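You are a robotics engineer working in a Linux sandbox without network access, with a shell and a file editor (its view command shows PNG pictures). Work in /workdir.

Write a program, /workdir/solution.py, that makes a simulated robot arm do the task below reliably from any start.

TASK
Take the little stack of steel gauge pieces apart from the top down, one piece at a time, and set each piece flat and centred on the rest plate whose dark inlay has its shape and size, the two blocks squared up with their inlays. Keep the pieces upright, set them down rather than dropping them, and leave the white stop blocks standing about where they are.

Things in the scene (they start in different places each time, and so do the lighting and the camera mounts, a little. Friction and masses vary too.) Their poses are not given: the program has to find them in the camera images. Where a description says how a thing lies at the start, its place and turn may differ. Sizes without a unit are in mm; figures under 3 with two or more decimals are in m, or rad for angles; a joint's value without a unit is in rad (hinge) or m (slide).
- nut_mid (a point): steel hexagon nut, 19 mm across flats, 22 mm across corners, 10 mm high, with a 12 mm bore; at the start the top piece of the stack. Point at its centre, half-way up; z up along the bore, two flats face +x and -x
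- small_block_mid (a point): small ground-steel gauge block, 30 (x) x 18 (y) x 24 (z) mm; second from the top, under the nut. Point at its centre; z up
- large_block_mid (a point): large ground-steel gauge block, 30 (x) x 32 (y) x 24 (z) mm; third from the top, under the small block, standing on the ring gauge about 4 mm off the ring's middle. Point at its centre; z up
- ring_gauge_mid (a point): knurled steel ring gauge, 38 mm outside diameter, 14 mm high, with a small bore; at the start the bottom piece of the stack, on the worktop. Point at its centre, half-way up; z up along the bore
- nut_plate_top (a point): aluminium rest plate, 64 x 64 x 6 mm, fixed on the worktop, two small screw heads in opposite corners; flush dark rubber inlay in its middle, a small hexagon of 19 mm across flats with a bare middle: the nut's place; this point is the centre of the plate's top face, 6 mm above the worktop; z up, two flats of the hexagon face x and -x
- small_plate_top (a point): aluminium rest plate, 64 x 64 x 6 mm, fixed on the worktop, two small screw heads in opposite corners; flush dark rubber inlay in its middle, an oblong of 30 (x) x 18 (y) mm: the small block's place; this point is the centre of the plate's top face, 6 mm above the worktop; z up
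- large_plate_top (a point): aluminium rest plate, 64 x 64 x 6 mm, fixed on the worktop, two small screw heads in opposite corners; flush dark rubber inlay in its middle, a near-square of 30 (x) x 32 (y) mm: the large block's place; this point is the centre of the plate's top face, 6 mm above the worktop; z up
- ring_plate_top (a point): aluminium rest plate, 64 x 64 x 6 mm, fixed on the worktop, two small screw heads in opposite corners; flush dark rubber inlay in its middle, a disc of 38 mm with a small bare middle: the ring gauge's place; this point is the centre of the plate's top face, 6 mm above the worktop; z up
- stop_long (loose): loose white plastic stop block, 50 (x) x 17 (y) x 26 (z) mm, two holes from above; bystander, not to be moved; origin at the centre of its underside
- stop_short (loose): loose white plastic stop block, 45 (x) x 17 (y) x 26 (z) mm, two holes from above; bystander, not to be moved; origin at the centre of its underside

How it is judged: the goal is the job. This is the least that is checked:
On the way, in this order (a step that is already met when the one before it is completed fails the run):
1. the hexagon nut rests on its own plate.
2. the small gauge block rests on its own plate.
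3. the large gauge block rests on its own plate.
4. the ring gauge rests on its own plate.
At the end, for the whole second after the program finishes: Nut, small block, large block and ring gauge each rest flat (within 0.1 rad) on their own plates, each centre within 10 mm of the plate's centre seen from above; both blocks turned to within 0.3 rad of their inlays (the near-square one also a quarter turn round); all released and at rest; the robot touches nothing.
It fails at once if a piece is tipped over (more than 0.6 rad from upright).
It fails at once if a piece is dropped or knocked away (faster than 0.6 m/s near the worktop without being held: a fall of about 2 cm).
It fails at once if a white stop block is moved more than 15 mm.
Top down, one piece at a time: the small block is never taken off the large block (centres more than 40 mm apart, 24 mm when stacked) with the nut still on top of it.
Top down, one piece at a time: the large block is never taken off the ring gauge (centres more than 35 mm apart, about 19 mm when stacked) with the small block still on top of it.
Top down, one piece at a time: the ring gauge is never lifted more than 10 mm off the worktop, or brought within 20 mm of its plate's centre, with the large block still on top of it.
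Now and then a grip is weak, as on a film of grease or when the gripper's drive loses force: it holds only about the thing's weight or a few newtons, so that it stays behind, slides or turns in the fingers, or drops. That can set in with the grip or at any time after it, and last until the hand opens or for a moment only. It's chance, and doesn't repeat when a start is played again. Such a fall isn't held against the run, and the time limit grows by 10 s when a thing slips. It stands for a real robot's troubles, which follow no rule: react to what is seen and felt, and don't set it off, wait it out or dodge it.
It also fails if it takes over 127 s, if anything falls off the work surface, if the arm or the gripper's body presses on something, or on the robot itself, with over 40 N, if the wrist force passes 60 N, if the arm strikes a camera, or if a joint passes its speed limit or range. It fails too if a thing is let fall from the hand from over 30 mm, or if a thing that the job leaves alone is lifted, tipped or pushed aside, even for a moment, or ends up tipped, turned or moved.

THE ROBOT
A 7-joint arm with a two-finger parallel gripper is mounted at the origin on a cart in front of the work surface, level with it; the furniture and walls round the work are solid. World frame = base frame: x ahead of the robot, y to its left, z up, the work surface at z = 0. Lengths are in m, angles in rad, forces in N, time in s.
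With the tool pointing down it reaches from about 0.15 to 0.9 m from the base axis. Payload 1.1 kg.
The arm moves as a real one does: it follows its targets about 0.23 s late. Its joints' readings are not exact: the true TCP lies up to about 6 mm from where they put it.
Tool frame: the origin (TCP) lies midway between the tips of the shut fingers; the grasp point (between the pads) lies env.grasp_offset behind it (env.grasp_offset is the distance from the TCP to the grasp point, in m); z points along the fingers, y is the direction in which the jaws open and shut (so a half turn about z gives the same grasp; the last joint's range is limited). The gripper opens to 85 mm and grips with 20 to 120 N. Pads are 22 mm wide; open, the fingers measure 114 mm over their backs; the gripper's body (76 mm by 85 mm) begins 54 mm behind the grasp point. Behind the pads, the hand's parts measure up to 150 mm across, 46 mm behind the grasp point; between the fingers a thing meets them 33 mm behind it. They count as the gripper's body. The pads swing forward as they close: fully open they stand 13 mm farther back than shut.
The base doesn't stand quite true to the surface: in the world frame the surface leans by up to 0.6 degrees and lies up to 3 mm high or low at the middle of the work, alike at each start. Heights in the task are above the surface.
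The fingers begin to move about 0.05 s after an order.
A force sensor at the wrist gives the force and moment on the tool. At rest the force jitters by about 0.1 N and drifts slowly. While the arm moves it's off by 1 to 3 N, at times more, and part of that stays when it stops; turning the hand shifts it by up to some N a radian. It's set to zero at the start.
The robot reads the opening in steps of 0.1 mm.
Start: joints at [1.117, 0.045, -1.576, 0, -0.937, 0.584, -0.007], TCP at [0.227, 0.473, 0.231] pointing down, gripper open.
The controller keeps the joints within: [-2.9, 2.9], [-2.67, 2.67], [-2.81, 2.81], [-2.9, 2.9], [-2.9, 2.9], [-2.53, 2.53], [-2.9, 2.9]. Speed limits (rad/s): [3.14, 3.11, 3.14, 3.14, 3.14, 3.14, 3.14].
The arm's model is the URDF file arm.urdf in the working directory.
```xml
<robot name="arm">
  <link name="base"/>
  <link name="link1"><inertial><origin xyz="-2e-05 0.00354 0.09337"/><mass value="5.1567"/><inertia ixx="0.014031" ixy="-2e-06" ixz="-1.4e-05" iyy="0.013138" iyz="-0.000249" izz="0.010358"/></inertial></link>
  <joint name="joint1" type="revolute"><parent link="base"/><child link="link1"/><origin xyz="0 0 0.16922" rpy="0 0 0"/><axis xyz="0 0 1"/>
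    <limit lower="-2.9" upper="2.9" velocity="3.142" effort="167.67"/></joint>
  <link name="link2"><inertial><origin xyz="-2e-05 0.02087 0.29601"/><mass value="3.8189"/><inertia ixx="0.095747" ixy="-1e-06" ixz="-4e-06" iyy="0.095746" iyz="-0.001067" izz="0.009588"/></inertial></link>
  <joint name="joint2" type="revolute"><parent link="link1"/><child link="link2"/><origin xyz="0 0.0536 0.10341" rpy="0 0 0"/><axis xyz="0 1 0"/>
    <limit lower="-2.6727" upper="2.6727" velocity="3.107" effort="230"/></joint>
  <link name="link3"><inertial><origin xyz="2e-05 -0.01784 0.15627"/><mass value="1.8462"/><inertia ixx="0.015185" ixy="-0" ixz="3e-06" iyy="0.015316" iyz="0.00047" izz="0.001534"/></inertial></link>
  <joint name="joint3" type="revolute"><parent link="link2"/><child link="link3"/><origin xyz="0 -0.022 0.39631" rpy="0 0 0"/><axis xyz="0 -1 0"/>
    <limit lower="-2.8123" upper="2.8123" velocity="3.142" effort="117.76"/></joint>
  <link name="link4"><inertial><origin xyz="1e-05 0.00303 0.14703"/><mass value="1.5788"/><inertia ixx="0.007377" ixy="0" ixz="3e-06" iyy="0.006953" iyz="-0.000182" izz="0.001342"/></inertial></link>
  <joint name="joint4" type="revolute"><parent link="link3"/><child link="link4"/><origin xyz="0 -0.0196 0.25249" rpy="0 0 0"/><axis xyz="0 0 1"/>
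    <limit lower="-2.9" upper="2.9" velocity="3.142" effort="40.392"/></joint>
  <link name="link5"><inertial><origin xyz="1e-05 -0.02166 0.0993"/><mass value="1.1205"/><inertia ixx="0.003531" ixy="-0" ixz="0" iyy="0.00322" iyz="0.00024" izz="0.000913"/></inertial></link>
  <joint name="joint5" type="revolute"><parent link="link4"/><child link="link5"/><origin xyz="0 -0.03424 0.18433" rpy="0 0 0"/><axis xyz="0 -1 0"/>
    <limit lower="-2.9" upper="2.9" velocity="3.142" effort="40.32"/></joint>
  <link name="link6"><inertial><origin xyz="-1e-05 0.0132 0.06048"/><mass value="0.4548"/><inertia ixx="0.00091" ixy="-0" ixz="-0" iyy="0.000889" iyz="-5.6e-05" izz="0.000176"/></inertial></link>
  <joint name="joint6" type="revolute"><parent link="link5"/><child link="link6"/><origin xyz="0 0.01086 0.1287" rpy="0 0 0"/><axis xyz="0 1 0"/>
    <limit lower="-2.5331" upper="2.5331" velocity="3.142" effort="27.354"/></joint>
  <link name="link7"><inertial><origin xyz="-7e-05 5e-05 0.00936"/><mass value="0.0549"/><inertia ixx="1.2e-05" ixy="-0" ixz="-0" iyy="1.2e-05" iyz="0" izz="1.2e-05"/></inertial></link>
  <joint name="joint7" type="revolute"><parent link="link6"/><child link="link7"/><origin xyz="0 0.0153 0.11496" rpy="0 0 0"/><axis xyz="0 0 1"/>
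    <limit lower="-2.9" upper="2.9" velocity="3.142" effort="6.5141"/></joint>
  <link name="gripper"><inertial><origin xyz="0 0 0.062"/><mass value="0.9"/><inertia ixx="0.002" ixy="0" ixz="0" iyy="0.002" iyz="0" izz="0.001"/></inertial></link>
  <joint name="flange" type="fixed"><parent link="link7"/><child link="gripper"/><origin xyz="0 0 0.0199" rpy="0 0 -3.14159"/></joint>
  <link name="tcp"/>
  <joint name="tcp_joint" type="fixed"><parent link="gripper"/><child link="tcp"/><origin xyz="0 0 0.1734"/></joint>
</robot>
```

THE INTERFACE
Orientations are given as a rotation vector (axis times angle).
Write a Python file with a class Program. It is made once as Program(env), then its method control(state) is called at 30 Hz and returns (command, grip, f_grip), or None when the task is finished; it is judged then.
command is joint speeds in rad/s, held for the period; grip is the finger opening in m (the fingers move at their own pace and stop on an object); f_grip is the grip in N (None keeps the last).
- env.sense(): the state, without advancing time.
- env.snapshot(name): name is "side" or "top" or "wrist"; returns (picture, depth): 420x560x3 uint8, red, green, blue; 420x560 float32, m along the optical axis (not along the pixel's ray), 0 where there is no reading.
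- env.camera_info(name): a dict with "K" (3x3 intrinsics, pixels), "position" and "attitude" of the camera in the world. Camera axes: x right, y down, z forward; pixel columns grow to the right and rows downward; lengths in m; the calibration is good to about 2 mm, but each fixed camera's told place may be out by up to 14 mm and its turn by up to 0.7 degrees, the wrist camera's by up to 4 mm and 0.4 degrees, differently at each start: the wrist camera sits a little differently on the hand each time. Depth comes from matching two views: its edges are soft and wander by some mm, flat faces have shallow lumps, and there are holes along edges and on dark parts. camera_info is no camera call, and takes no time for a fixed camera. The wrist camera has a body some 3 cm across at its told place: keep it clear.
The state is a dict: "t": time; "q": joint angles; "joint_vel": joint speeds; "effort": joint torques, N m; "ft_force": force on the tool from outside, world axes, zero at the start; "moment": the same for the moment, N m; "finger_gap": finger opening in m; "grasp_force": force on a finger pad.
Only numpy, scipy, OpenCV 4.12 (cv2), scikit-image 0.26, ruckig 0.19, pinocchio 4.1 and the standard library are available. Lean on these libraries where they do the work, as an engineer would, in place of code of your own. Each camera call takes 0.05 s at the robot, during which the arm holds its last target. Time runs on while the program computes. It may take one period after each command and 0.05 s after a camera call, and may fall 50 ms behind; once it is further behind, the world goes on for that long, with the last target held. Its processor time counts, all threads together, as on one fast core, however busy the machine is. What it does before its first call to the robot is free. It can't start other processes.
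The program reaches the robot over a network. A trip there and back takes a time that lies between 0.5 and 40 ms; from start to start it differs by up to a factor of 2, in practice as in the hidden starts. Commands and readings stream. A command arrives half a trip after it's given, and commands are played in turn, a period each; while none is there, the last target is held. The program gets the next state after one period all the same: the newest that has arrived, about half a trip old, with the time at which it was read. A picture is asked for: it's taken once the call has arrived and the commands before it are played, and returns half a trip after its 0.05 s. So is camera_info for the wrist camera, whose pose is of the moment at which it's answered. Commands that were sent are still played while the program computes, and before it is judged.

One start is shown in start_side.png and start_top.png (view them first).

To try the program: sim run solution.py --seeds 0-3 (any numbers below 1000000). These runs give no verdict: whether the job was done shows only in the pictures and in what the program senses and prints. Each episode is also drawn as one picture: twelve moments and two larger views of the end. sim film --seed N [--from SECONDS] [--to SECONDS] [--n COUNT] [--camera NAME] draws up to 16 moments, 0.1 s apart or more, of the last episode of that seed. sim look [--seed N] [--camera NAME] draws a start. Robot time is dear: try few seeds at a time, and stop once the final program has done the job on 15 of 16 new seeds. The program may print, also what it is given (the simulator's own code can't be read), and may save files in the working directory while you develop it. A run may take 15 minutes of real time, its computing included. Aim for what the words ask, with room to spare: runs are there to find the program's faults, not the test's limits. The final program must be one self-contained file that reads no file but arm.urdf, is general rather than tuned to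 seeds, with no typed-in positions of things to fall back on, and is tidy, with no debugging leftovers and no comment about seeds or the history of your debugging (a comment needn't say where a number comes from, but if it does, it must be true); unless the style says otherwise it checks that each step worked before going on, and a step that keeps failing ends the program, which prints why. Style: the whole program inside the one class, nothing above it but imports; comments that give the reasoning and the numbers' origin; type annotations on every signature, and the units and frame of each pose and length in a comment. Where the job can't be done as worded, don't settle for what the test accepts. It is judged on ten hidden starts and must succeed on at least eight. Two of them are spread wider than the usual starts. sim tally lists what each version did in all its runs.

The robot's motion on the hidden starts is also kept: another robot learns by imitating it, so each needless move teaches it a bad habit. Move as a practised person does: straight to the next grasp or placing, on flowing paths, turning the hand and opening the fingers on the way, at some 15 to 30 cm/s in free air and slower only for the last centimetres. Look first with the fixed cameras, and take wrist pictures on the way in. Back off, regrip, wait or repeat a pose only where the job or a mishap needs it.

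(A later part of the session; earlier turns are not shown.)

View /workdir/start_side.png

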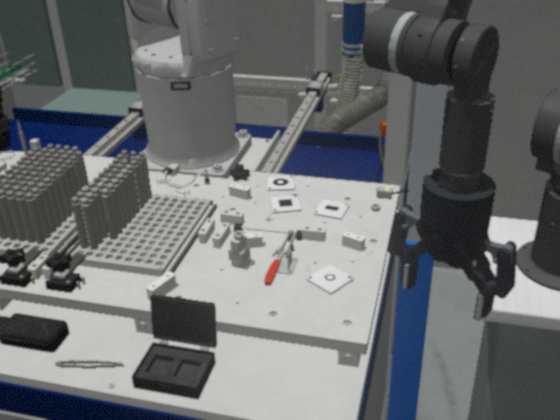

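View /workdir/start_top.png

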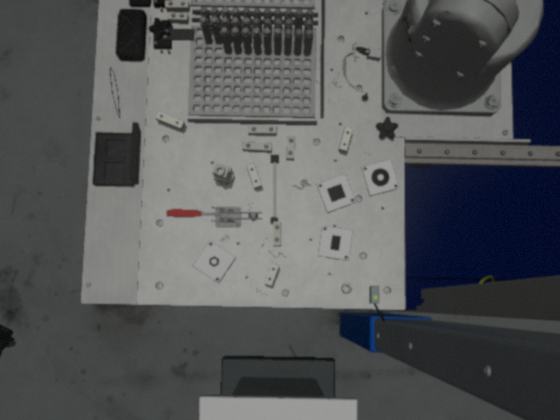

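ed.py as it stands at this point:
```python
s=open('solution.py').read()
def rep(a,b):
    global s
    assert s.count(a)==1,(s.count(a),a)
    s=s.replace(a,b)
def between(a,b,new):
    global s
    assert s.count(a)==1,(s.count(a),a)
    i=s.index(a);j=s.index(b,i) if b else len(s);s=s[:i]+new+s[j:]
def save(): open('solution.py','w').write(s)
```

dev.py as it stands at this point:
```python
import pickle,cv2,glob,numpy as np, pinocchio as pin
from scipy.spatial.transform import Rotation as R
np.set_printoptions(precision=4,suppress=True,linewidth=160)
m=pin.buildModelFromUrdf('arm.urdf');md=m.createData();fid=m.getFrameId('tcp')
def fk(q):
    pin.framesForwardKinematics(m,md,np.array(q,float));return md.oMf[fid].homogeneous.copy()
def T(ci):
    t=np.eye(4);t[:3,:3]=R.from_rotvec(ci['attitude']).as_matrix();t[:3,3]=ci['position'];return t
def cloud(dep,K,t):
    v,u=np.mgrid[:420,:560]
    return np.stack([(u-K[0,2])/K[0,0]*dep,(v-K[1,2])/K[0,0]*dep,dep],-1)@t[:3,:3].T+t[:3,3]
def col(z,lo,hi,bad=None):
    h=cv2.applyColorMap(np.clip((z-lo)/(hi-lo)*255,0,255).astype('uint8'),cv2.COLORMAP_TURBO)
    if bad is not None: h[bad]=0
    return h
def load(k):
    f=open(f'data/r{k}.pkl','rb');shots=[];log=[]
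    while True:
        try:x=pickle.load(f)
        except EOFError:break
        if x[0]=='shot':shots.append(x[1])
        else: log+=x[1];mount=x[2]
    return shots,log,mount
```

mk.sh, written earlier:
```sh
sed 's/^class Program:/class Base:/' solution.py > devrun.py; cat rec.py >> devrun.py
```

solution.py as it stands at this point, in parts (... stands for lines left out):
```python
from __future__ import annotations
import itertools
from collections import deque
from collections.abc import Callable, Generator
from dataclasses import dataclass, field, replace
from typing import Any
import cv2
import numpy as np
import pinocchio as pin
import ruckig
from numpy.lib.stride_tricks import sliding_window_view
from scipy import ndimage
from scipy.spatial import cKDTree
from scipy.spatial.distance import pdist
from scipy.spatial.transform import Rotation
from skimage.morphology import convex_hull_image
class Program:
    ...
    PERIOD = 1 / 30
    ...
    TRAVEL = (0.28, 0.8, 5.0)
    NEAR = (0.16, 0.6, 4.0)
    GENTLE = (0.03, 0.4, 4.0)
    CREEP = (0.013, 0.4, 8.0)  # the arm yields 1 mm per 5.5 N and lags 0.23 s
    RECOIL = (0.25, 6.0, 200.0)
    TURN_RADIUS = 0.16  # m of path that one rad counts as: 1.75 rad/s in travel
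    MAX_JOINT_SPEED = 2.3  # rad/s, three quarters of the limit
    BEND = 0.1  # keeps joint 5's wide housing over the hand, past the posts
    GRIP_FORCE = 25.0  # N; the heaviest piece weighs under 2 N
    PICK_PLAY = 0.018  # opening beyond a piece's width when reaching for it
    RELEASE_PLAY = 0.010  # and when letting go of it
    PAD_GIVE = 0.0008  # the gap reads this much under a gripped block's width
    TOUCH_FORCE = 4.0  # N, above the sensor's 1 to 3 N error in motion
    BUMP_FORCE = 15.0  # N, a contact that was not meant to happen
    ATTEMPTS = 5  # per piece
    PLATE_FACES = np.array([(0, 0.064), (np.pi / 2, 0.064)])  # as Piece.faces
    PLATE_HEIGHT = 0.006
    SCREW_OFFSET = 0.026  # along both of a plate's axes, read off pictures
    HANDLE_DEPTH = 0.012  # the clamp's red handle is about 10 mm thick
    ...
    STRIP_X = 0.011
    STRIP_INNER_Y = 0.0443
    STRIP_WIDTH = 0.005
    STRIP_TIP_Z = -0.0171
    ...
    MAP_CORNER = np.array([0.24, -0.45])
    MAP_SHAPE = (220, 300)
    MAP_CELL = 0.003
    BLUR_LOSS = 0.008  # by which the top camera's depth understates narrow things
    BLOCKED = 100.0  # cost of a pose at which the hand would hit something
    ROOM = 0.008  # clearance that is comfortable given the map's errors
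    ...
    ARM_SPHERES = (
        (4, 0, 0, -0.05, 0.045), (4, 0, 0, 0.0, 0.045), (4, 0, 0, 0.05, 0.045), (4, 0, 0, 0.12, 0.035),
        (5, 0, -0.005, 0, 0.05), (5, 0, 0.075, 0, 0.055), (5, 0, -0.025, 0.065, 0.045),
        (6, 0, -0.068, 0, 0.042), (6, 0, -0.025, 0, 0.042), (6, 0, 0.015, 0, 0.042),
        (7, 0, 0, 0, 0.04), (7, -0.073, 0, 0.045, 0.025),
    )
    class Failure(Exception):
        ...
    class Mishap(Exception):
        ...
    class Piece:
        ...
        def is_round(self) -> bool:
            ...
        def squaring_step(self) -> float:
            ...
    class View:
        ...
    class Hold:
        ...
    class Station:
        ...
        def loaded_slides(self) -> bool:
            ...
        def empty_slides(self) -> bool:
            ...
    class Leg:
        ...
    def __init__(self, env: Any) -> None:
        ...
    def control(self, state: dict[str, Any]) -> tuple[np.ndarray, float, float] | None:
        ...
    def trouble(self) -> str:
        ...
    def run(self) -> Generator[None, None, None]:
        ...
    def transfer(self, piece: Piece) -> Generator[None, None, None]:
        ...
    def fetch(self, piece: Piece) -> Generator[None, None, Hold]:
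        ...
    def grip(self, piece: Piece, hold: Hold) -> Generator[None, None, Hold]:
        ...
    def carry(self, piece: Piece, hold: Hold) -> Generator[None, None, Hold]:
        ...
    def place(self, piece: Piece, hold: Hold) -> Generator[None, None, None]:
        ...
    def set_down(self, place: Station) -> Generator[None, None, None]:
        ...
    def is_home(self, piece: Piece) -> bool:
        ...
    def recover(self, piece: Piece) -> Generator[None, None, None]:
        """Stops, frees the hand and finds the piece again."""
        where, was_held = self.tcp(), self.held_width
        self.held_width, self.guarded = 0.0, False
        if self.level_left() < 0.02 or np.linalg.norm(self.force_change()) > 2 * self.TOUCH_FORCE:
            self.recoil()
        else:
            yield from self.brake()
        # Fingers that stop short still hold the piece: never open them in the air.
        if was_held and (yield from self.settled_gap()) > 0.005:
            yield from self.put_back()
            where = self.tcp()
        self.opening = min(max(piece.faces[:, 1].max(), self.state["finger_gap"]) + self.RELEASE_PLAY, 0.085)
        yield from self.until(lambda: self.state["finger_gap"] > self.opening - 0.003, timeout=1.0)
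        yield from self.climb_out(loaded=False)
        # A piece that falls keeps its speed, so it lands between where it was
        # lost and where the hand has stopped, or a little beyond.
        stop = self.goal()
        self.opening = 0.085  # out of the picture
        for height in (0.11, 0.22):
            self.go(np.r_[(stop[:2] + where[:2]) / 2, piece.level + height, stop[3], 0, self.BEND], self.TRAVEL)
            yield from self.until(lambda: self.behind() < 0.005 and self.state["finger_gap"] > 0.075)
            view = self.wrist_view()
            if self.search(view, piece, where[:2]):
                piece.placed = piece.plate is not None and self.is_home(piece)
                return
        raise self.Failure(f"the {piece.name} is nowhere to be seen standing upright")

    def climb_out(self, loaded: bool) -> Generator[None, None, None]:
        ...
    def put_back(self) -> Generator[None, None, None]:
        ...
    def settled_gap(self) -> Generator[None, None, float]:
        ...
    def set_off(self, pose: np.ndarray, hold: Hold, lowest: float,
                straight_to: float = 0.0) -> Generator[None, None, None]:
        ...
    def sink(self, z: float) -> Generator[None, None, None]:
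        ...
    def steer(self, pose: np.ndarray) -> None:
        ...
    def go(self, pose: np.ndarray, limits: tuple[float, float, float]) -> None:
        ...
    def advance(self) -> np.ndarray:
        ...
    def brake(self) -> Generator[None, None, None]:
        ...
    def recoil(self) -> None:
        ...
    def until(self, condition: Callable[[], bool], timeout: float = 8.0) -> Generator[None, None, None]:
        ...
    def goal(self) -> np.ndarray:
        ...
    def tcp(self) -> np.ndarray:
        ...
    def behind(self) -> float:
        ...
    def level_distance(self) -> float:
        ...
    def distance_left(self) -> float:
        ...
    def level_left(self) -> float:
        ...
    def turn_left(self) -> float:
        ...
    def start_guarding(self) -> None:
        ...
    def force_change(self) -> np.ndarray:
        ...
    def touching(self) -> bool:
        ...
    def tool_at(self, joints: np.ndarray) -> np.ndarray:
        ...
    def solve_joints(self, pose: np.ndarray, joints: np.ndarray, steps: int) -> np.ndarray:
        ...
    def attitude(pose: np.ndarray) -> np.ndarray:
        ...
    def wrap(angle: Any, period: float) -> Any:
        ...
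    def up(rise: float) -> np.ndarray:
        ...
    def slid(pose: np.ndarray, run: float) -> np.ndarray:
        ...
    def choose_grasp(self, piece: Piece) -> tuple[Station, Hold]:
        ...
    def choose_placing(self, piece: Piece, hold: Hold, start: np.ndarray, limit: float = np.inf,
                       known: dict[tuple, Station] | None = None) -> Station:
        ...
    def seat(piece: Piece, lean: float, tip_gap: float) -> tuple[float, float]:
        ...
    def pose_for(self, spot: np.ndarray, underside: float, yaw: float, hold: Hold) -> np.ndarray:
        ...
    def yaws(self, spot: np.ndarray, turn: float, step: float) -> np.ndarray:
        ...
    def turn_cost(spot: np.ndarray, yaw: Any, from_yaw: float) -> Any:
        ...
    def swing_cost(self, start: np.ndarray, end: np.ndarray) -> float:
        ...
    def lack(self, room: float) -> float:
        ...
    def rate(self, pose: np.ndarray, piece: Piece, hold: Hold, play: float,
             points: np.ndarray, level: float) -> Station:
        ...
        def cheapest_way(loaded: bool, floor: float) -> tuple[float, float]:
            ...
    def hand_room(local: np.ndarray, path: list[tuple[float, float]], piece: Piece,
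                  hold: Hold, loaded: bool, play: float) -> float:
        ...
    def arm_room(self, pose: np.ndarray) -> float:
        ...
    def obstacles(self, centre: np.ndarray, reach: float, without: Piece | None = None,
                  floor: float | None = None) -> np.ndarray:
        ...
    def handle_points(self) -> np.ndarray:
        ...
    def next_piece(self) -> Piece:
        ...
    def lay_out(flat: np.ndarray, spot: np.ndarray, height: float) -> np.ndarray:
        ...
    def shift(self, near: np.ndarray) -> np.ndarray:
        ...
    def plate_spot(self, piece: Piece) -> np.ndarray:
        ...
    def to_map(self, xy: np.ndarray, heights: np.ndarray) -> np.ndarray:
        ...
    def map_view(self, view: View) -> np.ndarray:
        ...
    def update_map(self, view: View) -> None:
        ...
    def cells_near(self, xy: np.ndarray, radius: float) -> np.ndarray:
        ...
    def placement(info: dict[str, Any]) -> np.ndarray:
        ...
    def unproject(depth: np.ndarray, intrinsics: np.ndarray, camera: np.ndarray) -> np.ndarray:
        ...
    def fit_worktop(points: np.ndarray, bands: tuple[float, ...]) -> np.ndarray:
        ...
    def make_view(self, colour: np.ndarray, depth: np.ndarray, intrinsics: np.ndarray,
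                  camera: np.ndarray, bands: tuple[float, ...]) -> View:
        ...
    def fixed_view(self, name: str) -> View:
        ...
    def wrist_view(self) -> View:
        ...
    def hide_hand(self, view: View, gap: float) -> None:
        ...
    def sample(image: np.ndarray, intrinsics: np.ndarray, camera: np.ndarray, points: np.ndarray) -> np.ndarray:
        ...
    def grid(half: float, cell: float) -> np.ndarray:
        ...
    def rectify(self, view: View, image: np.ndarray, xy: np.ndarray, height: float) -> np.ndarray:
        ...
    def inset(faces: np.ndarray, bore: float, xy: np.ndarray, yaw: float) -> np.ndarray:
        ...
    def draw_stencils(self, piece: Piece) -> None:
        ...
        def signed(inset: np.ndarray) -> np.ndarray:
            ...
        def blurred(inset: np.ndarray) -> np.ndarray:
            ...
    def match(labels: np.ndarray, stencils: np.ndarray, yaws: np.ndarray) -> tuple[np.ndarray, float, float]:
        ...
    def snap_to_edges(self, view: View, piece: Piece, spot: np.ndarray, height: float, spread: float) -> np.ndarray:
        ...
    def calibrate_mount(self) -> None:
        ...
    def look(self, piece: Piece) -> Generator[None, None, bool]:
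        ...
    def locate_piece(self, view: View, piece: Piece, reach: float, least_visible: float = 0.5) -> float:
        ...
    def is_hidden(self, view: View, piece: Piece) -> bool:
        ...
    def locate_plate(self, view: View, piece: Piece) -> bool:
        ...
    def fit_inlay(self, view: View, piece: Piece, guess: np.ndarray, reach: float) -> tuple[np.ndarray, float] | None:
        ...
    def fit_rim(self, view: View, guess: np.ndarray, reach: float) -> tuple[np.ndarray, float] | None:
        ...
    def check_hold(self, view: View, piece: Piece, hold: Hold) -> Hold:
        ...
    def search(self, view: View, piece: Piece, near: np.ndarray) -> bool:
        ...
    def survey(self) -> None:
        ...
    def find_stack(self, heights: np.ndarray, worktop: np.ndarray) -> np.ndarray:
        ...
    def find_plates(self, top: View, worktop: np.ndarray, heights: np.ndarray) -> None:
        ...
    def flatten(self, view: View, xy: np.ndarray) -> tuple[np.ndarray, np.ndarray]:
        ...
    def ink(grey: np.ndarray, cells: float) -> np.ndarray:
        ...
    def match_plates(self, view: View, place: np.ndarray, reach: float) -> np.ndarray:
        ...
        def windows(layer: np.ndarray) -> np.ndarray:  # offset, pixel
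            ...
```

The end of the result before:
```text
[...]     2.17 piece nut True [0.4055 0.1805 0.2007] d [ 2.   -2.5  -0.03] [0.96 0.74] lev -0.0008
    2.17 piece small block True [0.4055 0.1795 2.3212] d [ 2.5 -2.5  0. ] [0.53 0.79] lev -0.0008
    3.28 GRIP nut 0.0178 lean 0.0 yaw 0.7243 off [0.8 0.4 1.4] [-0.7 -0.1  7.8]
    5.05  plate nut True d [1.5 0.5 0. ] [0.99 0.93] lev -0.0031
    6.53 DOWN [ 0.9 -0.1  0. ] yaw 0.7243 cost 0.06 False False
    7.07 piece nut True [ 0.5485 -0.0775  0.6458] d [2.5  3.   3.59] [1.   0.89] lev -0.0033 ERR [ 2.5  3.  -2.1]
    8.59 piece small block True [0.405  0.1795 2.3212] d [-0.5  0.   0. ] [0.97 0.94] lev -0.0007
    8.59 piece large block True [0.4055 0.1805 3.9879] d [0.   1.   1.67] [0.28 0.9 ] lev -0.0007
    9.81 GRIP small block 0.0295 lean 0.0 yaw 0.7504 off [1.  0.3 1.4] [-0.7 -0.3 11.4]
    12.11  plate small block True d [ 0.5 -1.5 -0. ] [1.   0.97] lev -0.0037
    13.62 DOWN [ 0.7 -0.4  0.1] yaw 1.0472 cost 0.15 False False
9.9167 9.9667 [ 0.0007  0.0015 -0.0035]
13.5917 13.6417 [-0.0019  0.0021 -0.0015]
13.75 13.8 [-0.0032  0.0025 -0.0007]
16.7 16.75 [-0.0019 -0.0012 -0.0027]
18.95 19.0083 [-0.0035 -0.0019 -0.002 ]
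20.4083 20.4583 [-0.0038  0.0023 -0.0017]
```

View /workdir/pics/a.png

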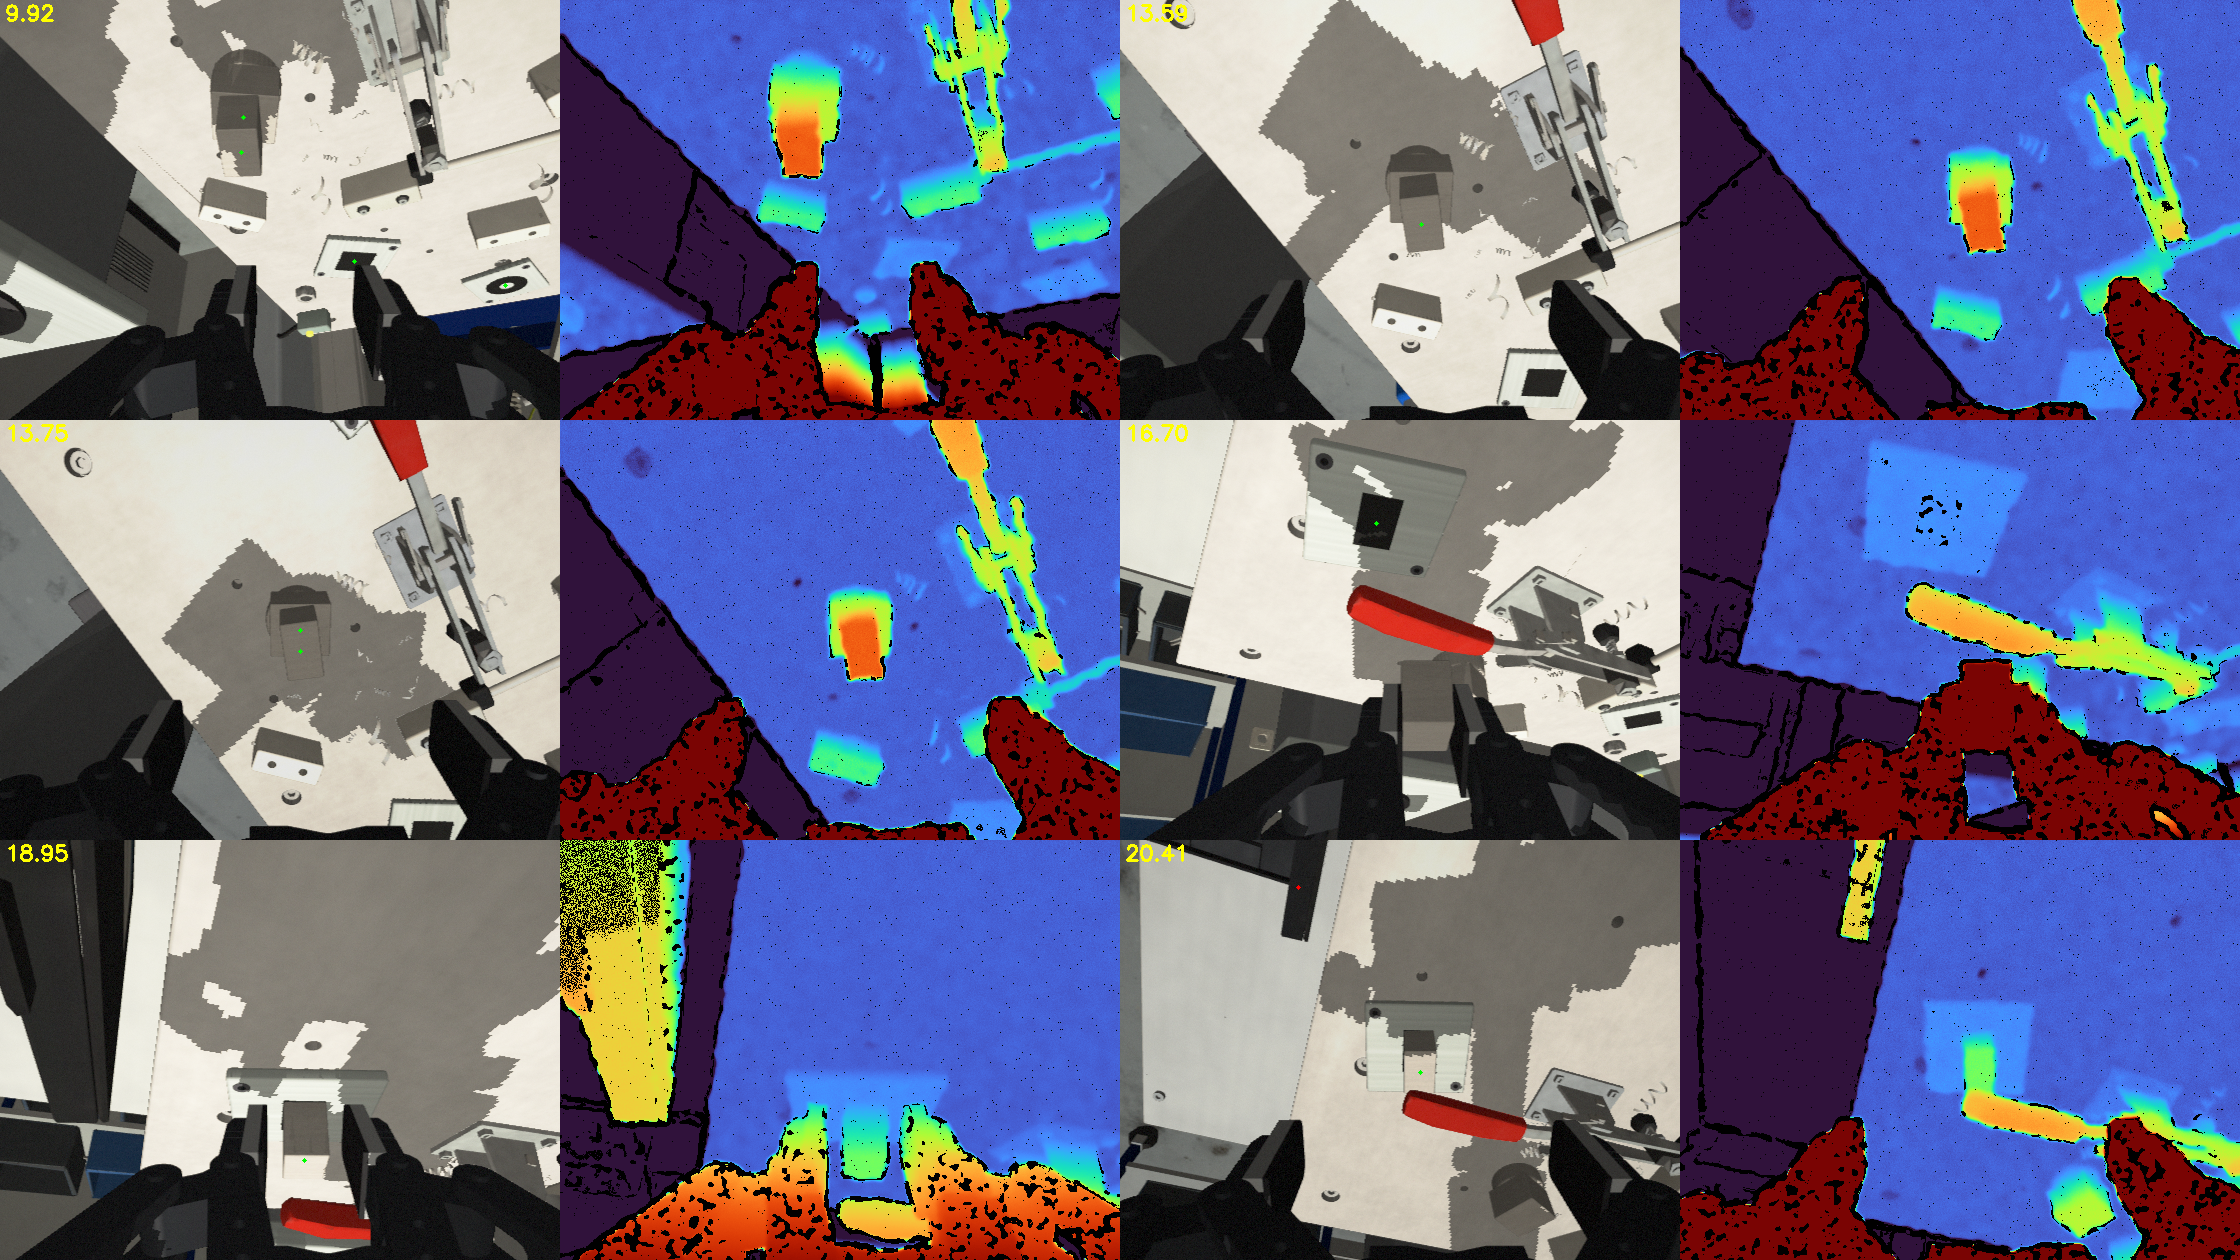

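```bash
cd /workdir; python - <<'E'
from ed import *
between("        for height in (0.11, 0.22):","            yield from self.until(lambda: self.behind() < 0.005 and",'''        for height, back in ((0.11, 0.0), (0.2, 0.07)):  # the second shows what the fingers hid
            above = np.r_[(stop[:2] + where[:2]) / 2, height, stop[3], 0, self.BEND]
            self.go(max(self.slid(above, -back), above, key=lambda pose: min(self.arm_room(pose), 0.02)), self.TRAVEL)
''')
save()
E
python - <<'E'
from dev import *
import solution
p=solution.Program(None);p.mount=np.eye(4)
for lean in (0,-.45):
  for tip,sl in ((.3,(0,-.004)),(-.4,(.002,-.003))):
    pc=p.pieces[2];h=p.Hold(.030,.032,0,lean,0.001,.0045);pose=np.array([.5,0,.1,.3,lean,0]);tool=np.eye(4);tool[:3,:3]=p.attitude(pose);tool[:3,3]=pose[:3]
    Rz=R.from_euler('z',.3).as_matrix();Rp=Rz@R.from_euler('y',-tip).as_matrix();bottom=pose[:3]+Rz@[-h.ahead+sl[0],0,-h.above+sl[1]]
    g=p.grid(.016,.0004);pts=np.dstack([g,np.full(g.shape[:2],.024)])@Rp.T+bottom
    v=p.View(None,None,tool,pts,None,None,None);h2=p.check_hold(v,pc,h)
    P=p.pose_for(np.array([.5,.1,0]),.006,.3,h2);t2=np.eye(4);t2[:3,:3]=p.attitude(P);t2[:3,3]=P[:3];M=t2@np.linalg.inv(tool)
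    print((M@np.r_[bottom,1])[:3],M[:3,:3]@Rp[:,2],h2.above)
E
cat > drop.py <<'E'

Rec=Program
class Program(Rec):
    def carry(s,piece,hold):
        done=s.__dict__.setdefault('done',set())
        if piece.name in done: return (yield from super().carry(piece,hold))
        done.add(piece.name)
        pl=s.plate_spot(piece);a=s.pick.pose;O=s.obstacles(np.array([.55,0]),.6)
        c=[a[:2]+(pl[:2]-a[:2])*u+np.array([d,0]) for u in np.linspace(.3,.8,12) for d in np.linspace(-.05,.05,9)]
        need=piece.faces[:,1].max()/2+.02
        xy=min(c,key=lambda x:abs(np.linalg.norm(O[:,:2]-x,axis=1).min()-need-.005)+(x[0]<.4));print('leaving at',xy)
        P=s.pose_for(np.r_[xy,0],piece.level,a[3]+.4,hold)
        yield from s.set_off(P,hold,.07,a[2]+piece.tall); yield from s.until(lambda:s.level_left()<.01)
        yield from s.set_down(s.Station(P,P,P,0)); w=s.held_width; s.held_width=0; s.opening=hold.width+.008
        yield from s.until(lambda:False,.3); s.go(s.goal()+s.up(.08),s.TRAVEL); yield from s.until(lambda:s.behind()<.01)
        s.opening=w; yield from s.until(lambda:False,.2); s.steer(np.r_[pl[:2],0,a[3:]]); yield from s.until(lambda:False,.45); s.held_width=w; s.opening=0
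        yield from s.until(lambda:False,2)
E
sh mk.sh; cat drop.py >> devrun.py; sim run devrun.py --seeds 108,116 > out.txt; grep -v ' plate .* True' out.txt | cut -c1-150
```

```text
large block: moved in the fingers by 9 mm and 0.28 rad
[0.5005 0.1001 0.006 ] [-0.0191 -0.0059  0.9998] 0.007897415417079615
large block: moved in the fingers by 12 mm and -0.40 rad
[0.5   0.1   0.006] [0. 0. 1.] 0.006518539112712978
large block: moved in the fingers by 9 mm and 0.28 rad
[0.5005 0.1001 0.0064] [-0.0191 -0.0059  0.9998] 0.008335565985040684
large block: moved in the fingers by 12 mm and -0.40 rad
[0.5   0.1   0.006] [0. 0. 1.] 0.006518539112712975
seed 108: ran (29.22 s, 1.98 s of it while the program computed)
  peaks (forces smoothed over 0.04 s; joint_speed as a share of its limit): {'wrist_N': 17.94, 'joint_speed': 0.63}
  printed:
    file 34144
    2.33 piece nut False [ 0.426 -0.177  0.   ] d [0. 0. 0.] [0. 0.] lev 0.0
    2.88 piece nut True [ 0.432  -0.1665  0.4014] d [ 6.  10.5  0.4] [0.96 0.69] lev -0.0022
    2.88 piece small block True [ 0.433  -0.1675  1.7017] d [ 1.  -1.   1.3] [0.53 0.75] lev -0.0022
    3.33 piece nut True [ 0.433  -0.1665  0.3578] d [ 1.    0.   -0.04] [0.96 0.91] lev -0.0028
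    3.33 piece small block True [ 0.4325 -0.168   1.6317] d [-0.5  -0.5  -0.07] [0.51 0.82] lev -0.0028
    4.64 GRIP nut 0.0178 lean 0.0 yaw -0.1658 off [ 0.6 -0.3  1.3] [-0.7 -0.9  8.8]
    leaving at [ 0.43521691 -0.11990338]
    6.38 DOWN [ 0.9 -0.4 16.8] yaw 0.2342 cost 0.0 False False
    nut, attempt 1: it slipped out of the fingers
    9.14 piece nut False [ 0.3936 -0.177   0.    ] d [0. 0. 0.] [ 1. -1.] lev -0.0028 ERR [-104.66  -68.75   -0.52]
    9.14 piece nut True [ 0.4484 -0.1237  0.7156] d [-2.   -2.    0.72] [1.   0.84] lev -0.003
    9.14 piece nut False [0.5755 0.0171 0.    ] d [0. 0. 0.] [ 1.  -0.3] lev -0.0028 ERR [ 77.2  125.32  -0.52]
    9.14 piece nut False [ 0.5845 -0.0304  0.    ] d [0. 0. 0.] [ 1.  -0.5] lev -0.0028
    9.14 piece nut False [ 0.5922 -0.0495  0.    ] d [0. 0. 0.] [ 1.   -0.67] lev -0.0028
    10.22 piece nut True [ 0.4494 -0.1237  0.7854] d [1.   0.   0.07] [1.   0.93] lev -0.0032
    10.22 piece small block False [ 0.4325 -0.168   1.6317] d [0. 0. 0.] [ 0.05 -1.  ] lev -0.0028
    nut, attempt 2: the fingers stopped at 0.0 mm
    13.86 piece nut False [ 0.391  -0.1767  0.    ] d [0. 0. 0.] [ 1. -1.] lev -0.0032 ERR [-107.74  -68.96   -0.52]
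    13.86 piece nut True [ 0.4393 -0.1281  0.0611] d [ 0.   -0.5   0.06] [1.  0.9] lev -0.0034
    15.37 piece nut True [ 0.4388 -0.1266  0.096 ] d [-0.5   1.5   0.03] [1.   0.81] lev -0.0022
    15.37 piece small block False [ 0.4325 -0.168   1.6317] d [0. 0. 0.] [ 0.96 -1.  ] lev -0.0028
    16.95 GRIP nut 0.0172 lean 0.45 yaw -1.4748 off [ 1.2 -0.2  1.5] [-0.5  0.9  4.4]
    nut, attempt 3: it slipped out of the fingers
    19.12 piece nut True [ 0.4364 -0.1286  0.0873] d [-3.   -9.    0.09] [1.   0.73] lev -0.0027
    19.12 piece nut True [ 0.4364 -0.1286  0.1396] d [0.   0.   0.05] [1.  0.8] lev -0.0027
    19.12 piece small block False [ 0.4325 -0.168   1.6317] d [0. 0. 0.] [ 0.99 -1.  ] lev -0.0028
    20.58 GRIP nut 0.018 lean 0.0 yaw -1.4312 off [ 1.3 -0.5  1.5] [-0.4 -0.6 10.5]
    23.04 DOWN [ 0.7 -0.1 -0.4] yaw -1.4312 cost 0.12 False False
    23.57 piece nut True [ 0.4983 -0.1068  0.1222] d [1.   0.5  3.12] [1.   0.89] lev -0.003 ERR [ 1.   0.5 -0.4]
    24.36 piece small block False [ 0.4325 -0.168   1.6317] d [0. 0. 0.] [ 0.96 -1.  ] lev -0.0028
    small block, attempt 1: it is not where it was expected
    26.09 piece small block True [ 0.6581 -0.0166  0.0259] d [-1.    8.    0.03] [0.99 0.82] lev -0.0028
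    27.66 piece small block True [ 0.6551 -0.0136  3.0457] d [-3.    3.    3.02] [0.97 0.72] lev -0.004
    27.66 piece large block False [ 0.4325 -0.168   1.6317] d [0. 0. 0.] [0. 0.] lev -0.0022
    Giving up: there is no room for the hand round the small block
    slow [(0.0, 0.29), (9.1, 0.51), (10.3, 0.43), (13.9, 0.27), (15.5, 0.3), (19.1, 0.09), (26.1, 0.17), (27.8, 0.14)]
seed 116: ran (59.3 s, 0.78 s of it while the program computed)
  peaks (forces smoothed over 0.04 s; joint_speed as a share of its limit): {'wrist_N': 17.59, 'joint_speed': 0.57}
  printed:
    file 36080
    2.63 piece nut False [ 0.531 -0.213  0.   ] d [0. 0. 0.] [0. 0.] lev 0.0
    3.18 piece nut False [ 0.531 -0.213  0.   ] d [0. 0. 0.] [ 0.64 -1.  ] lev 0.0
    3.67 piece nut True [ 0.538  -0.231   0.7505] d [  7.   -18.     0.75] [0.85 0.74] lev -0.004
    3.67 piece small block True [ 0.538  -0.2285  0.7504] d [ 0.   2.5 -0. ] [0.57 0.9 ] lev -0.004
    5.53 GRIP nut 0.0178 lean 0.0 yaw 0.2269 off [ 0.9 -0.4  1.5] [-0.8 -0.1  7.2]
    leaving at [ 0.44382727 -0.09848182]
    8.12 DOWN [ 1.  -0.2  1.7] yaw 0.6269 cost 0.0 False False
    nut, attempt 1: it slipped out of the fingers
    11.29 piece nut True [ 0.3738 -0.1345 -0.1047] d [ 3.  -9.5 -0.1] [1.   0.83] lev -0.0026
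    11.29 piece nut True [ 0.4454 -0.0993  0.1658] d [-1.5  -2.    0.17] [1.   0.88] lev -0.0023
    12.11 piece nut True [ 0.4484 -0.0973  0.1571] d [ 3.    2.   -0.01] [0.98 0.91] lev -0.0023
    12.11 piece small block False [ 0.538  -0.2285  0.7504] d [0. 0. 0.] [0. 0.] lev -0.004
    13.22 GRIP nut 0.0178 lean 0.0 yaw 0.6807 off [ 1.  -0.7  1.3] [-1.5  0.1  9.3]
    nut: moved in the fingers by 4 mm and 0.00 rad
    15.88 DOWN [ 0.8  0.3 -0.5] yaw 0.6807 cost 0.01 False False
    16.42 piece nut True [0.4245 0.1075 0.1222] d [ 0.5  -0.5   3.11] [1.   0.92] lev -0.0011 ERR [ 0.5  -0.5   0.12]
    18.17 piece small block True [ 0.5395 -0.2285  0.7595] d [1.5  0.   0.01] [0.93 0.87] lev -0.0041
    18.17 piece large block True [ 0.541  -0.2255  2.3821] d [3.   3.   1.63] [0.34 0.68] lev -0.004
    19.43 GRIP small block 0.0174 lean 0.0 yaw 0.7595 off [ 0.9 -0.3  1.5] [-0.9  0.5  7.6]
    leaving at [0.58363693 0.11271035]
    22.80 DOWN [0.7 0.1 1.4] yaw 1.1595 cost 0.0 False False
    small block, attempt 1: it slipped out of the fingers
    25.70 piece small block False [0.5217 0.1481 0.    ] d [0. 0. 0.] [ 0.66 -0.11] lev -0.0041
    25.70 piece small block True [0.5859 0.1115 1.1431] d [ 0.   -2.    1.14] [1.   0.87] lev -0.0029
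    26.22 piece small block True [0.5854 0.1115 1.1781] d [-0.5   0.    0.03] [1.   0.84] lev -0.0029
    26.22 piece large block False [ 0.541  -0.2255  2.3821] d [0. 0. 0.] [0. 0.] lev -0.004
    27.50 GRIP small block 0.0174 lean 0.0 yaw 1.1781 off [1.2 0.2 1.5] [-1.3 -0.8  8.5]
    30.42 DOWN [ 0.9  0.2 -0.1] yaw -0.4277 cost 0.06 False False
    30.95 piece small block True [0.5795 0.203  2.7139] d [1.   1.   6.28] [1.   0.93] lev -0.0024 ERR [1. 1. 0.]
    32.93 piece large block True [ 0.537  -0.228   0.7854] d [-4.  -2.5 -1.6] [0.99 0.91] lev -0.0037
    32.93 piece ring gauge False [ 0.541  -0.2255  2.3821] d [0. 0. 0.] [0.18 0.9 ] lev -0.004
    34.16 GRIP large block 0.0295 lean 0.0 yaw -0.7854 off [ 0.9 -0.4  1.5] [-0.6  0.3  8.8]
    leaving at [ 0.5201042 -0.1837003]
    36.26 DOWN [ 0.6 -0.3  3.9] yaw -0.3854 cost 0.0 False False
    large block, attempt 1: it slipped out of the fingers
    39.29 piece large block True [ 0.5217 -0.1843  1.1781] d [-2.   -0.5   1.18] [1.   0.93] lev -0.0034
    39.63 piece large block True [ 0.5227 -0.1868  1.1781] d [ 1.  -2.5  0. ] [1.   0.91] lev -0.0034
    39.63 piece ring gauge True [ 0.538  -0.226   2.3821] d [-3.  -0.5  0. ] [1.   0.78] lev -0.0034
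    42.08 GRIP large block 0.0314 lean -0.7 yaw 1.1781 off [ 0.9 -0.3  1.4] [-0.2  0.2  2.1]
    large block: moved in the fingers by 5 mm and 0.00 rad
    44.84 DOWN [ 0.6 -0.2  0.4] yaw -0.2968 cost 0.0 False False
    45.34 piece large block True [ 0.4499 -0.1716  2.8889] d [-1.    0.    6.33] [0.98 0.93] lev -0.0047 ERR [-1.    0.    0.04]
    46.19 piece ring gauge True [ 0.5395 -0.2265  2.3821] d [ 1.5 -0.5  0. ] [1.   0.87] lev -0.0043
    47.34 GRIP ring gauge 0.0362 lean 0.0 yaw -0.2359 off [ 1.  -0.4  1.6] [-0.4  0.5 13.5]
    leaving at [ 0.5337379 -0.1869672]
    49.74 DOWN [ 0.8 -0.3  0.4] yaw 0.1641 cost 0.0 False False
    ring gauge, attempt 1: it slipped out of the fingers
    52.88 piece ring gauge True [ 0.5329 -0.1877  0.    ] d [-2.  -1.5  0. ] [1.   0.81] lev -0.0037
    53.31 piece ring gauge True [ 0.5334 -0.1887  0.    ] d [ 0.5 -1.   0. ] [1.   0.82] lev -0.0037
    54.57 GRIP ring gauge 0.0361 lean 0.0 yaw -0.0 off [ 1.1 -0.3  1.5] [-1.   0.5 13.2]
    56.98 DOWN [ 0.8 -0.2 -0.8] yaw -0.0 cost 0.0 False False
    57.52 piece ring gauge True [ 0.5203 -0.0957 -3.1416] d [ 0. -1.  0.] [1.  0.9] lev -0.003 ERR [ 0.   -1.   -5.89]
    All four pieces rest on their plates.
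    slow [(0.0, 0.34), (39.8, 0.18)]
seed 108 drawn, picture: /workdir/pics/film_54_108.png
seed 116 drawn, picture: /workdir/pics/film_54_116.png
2 run
```

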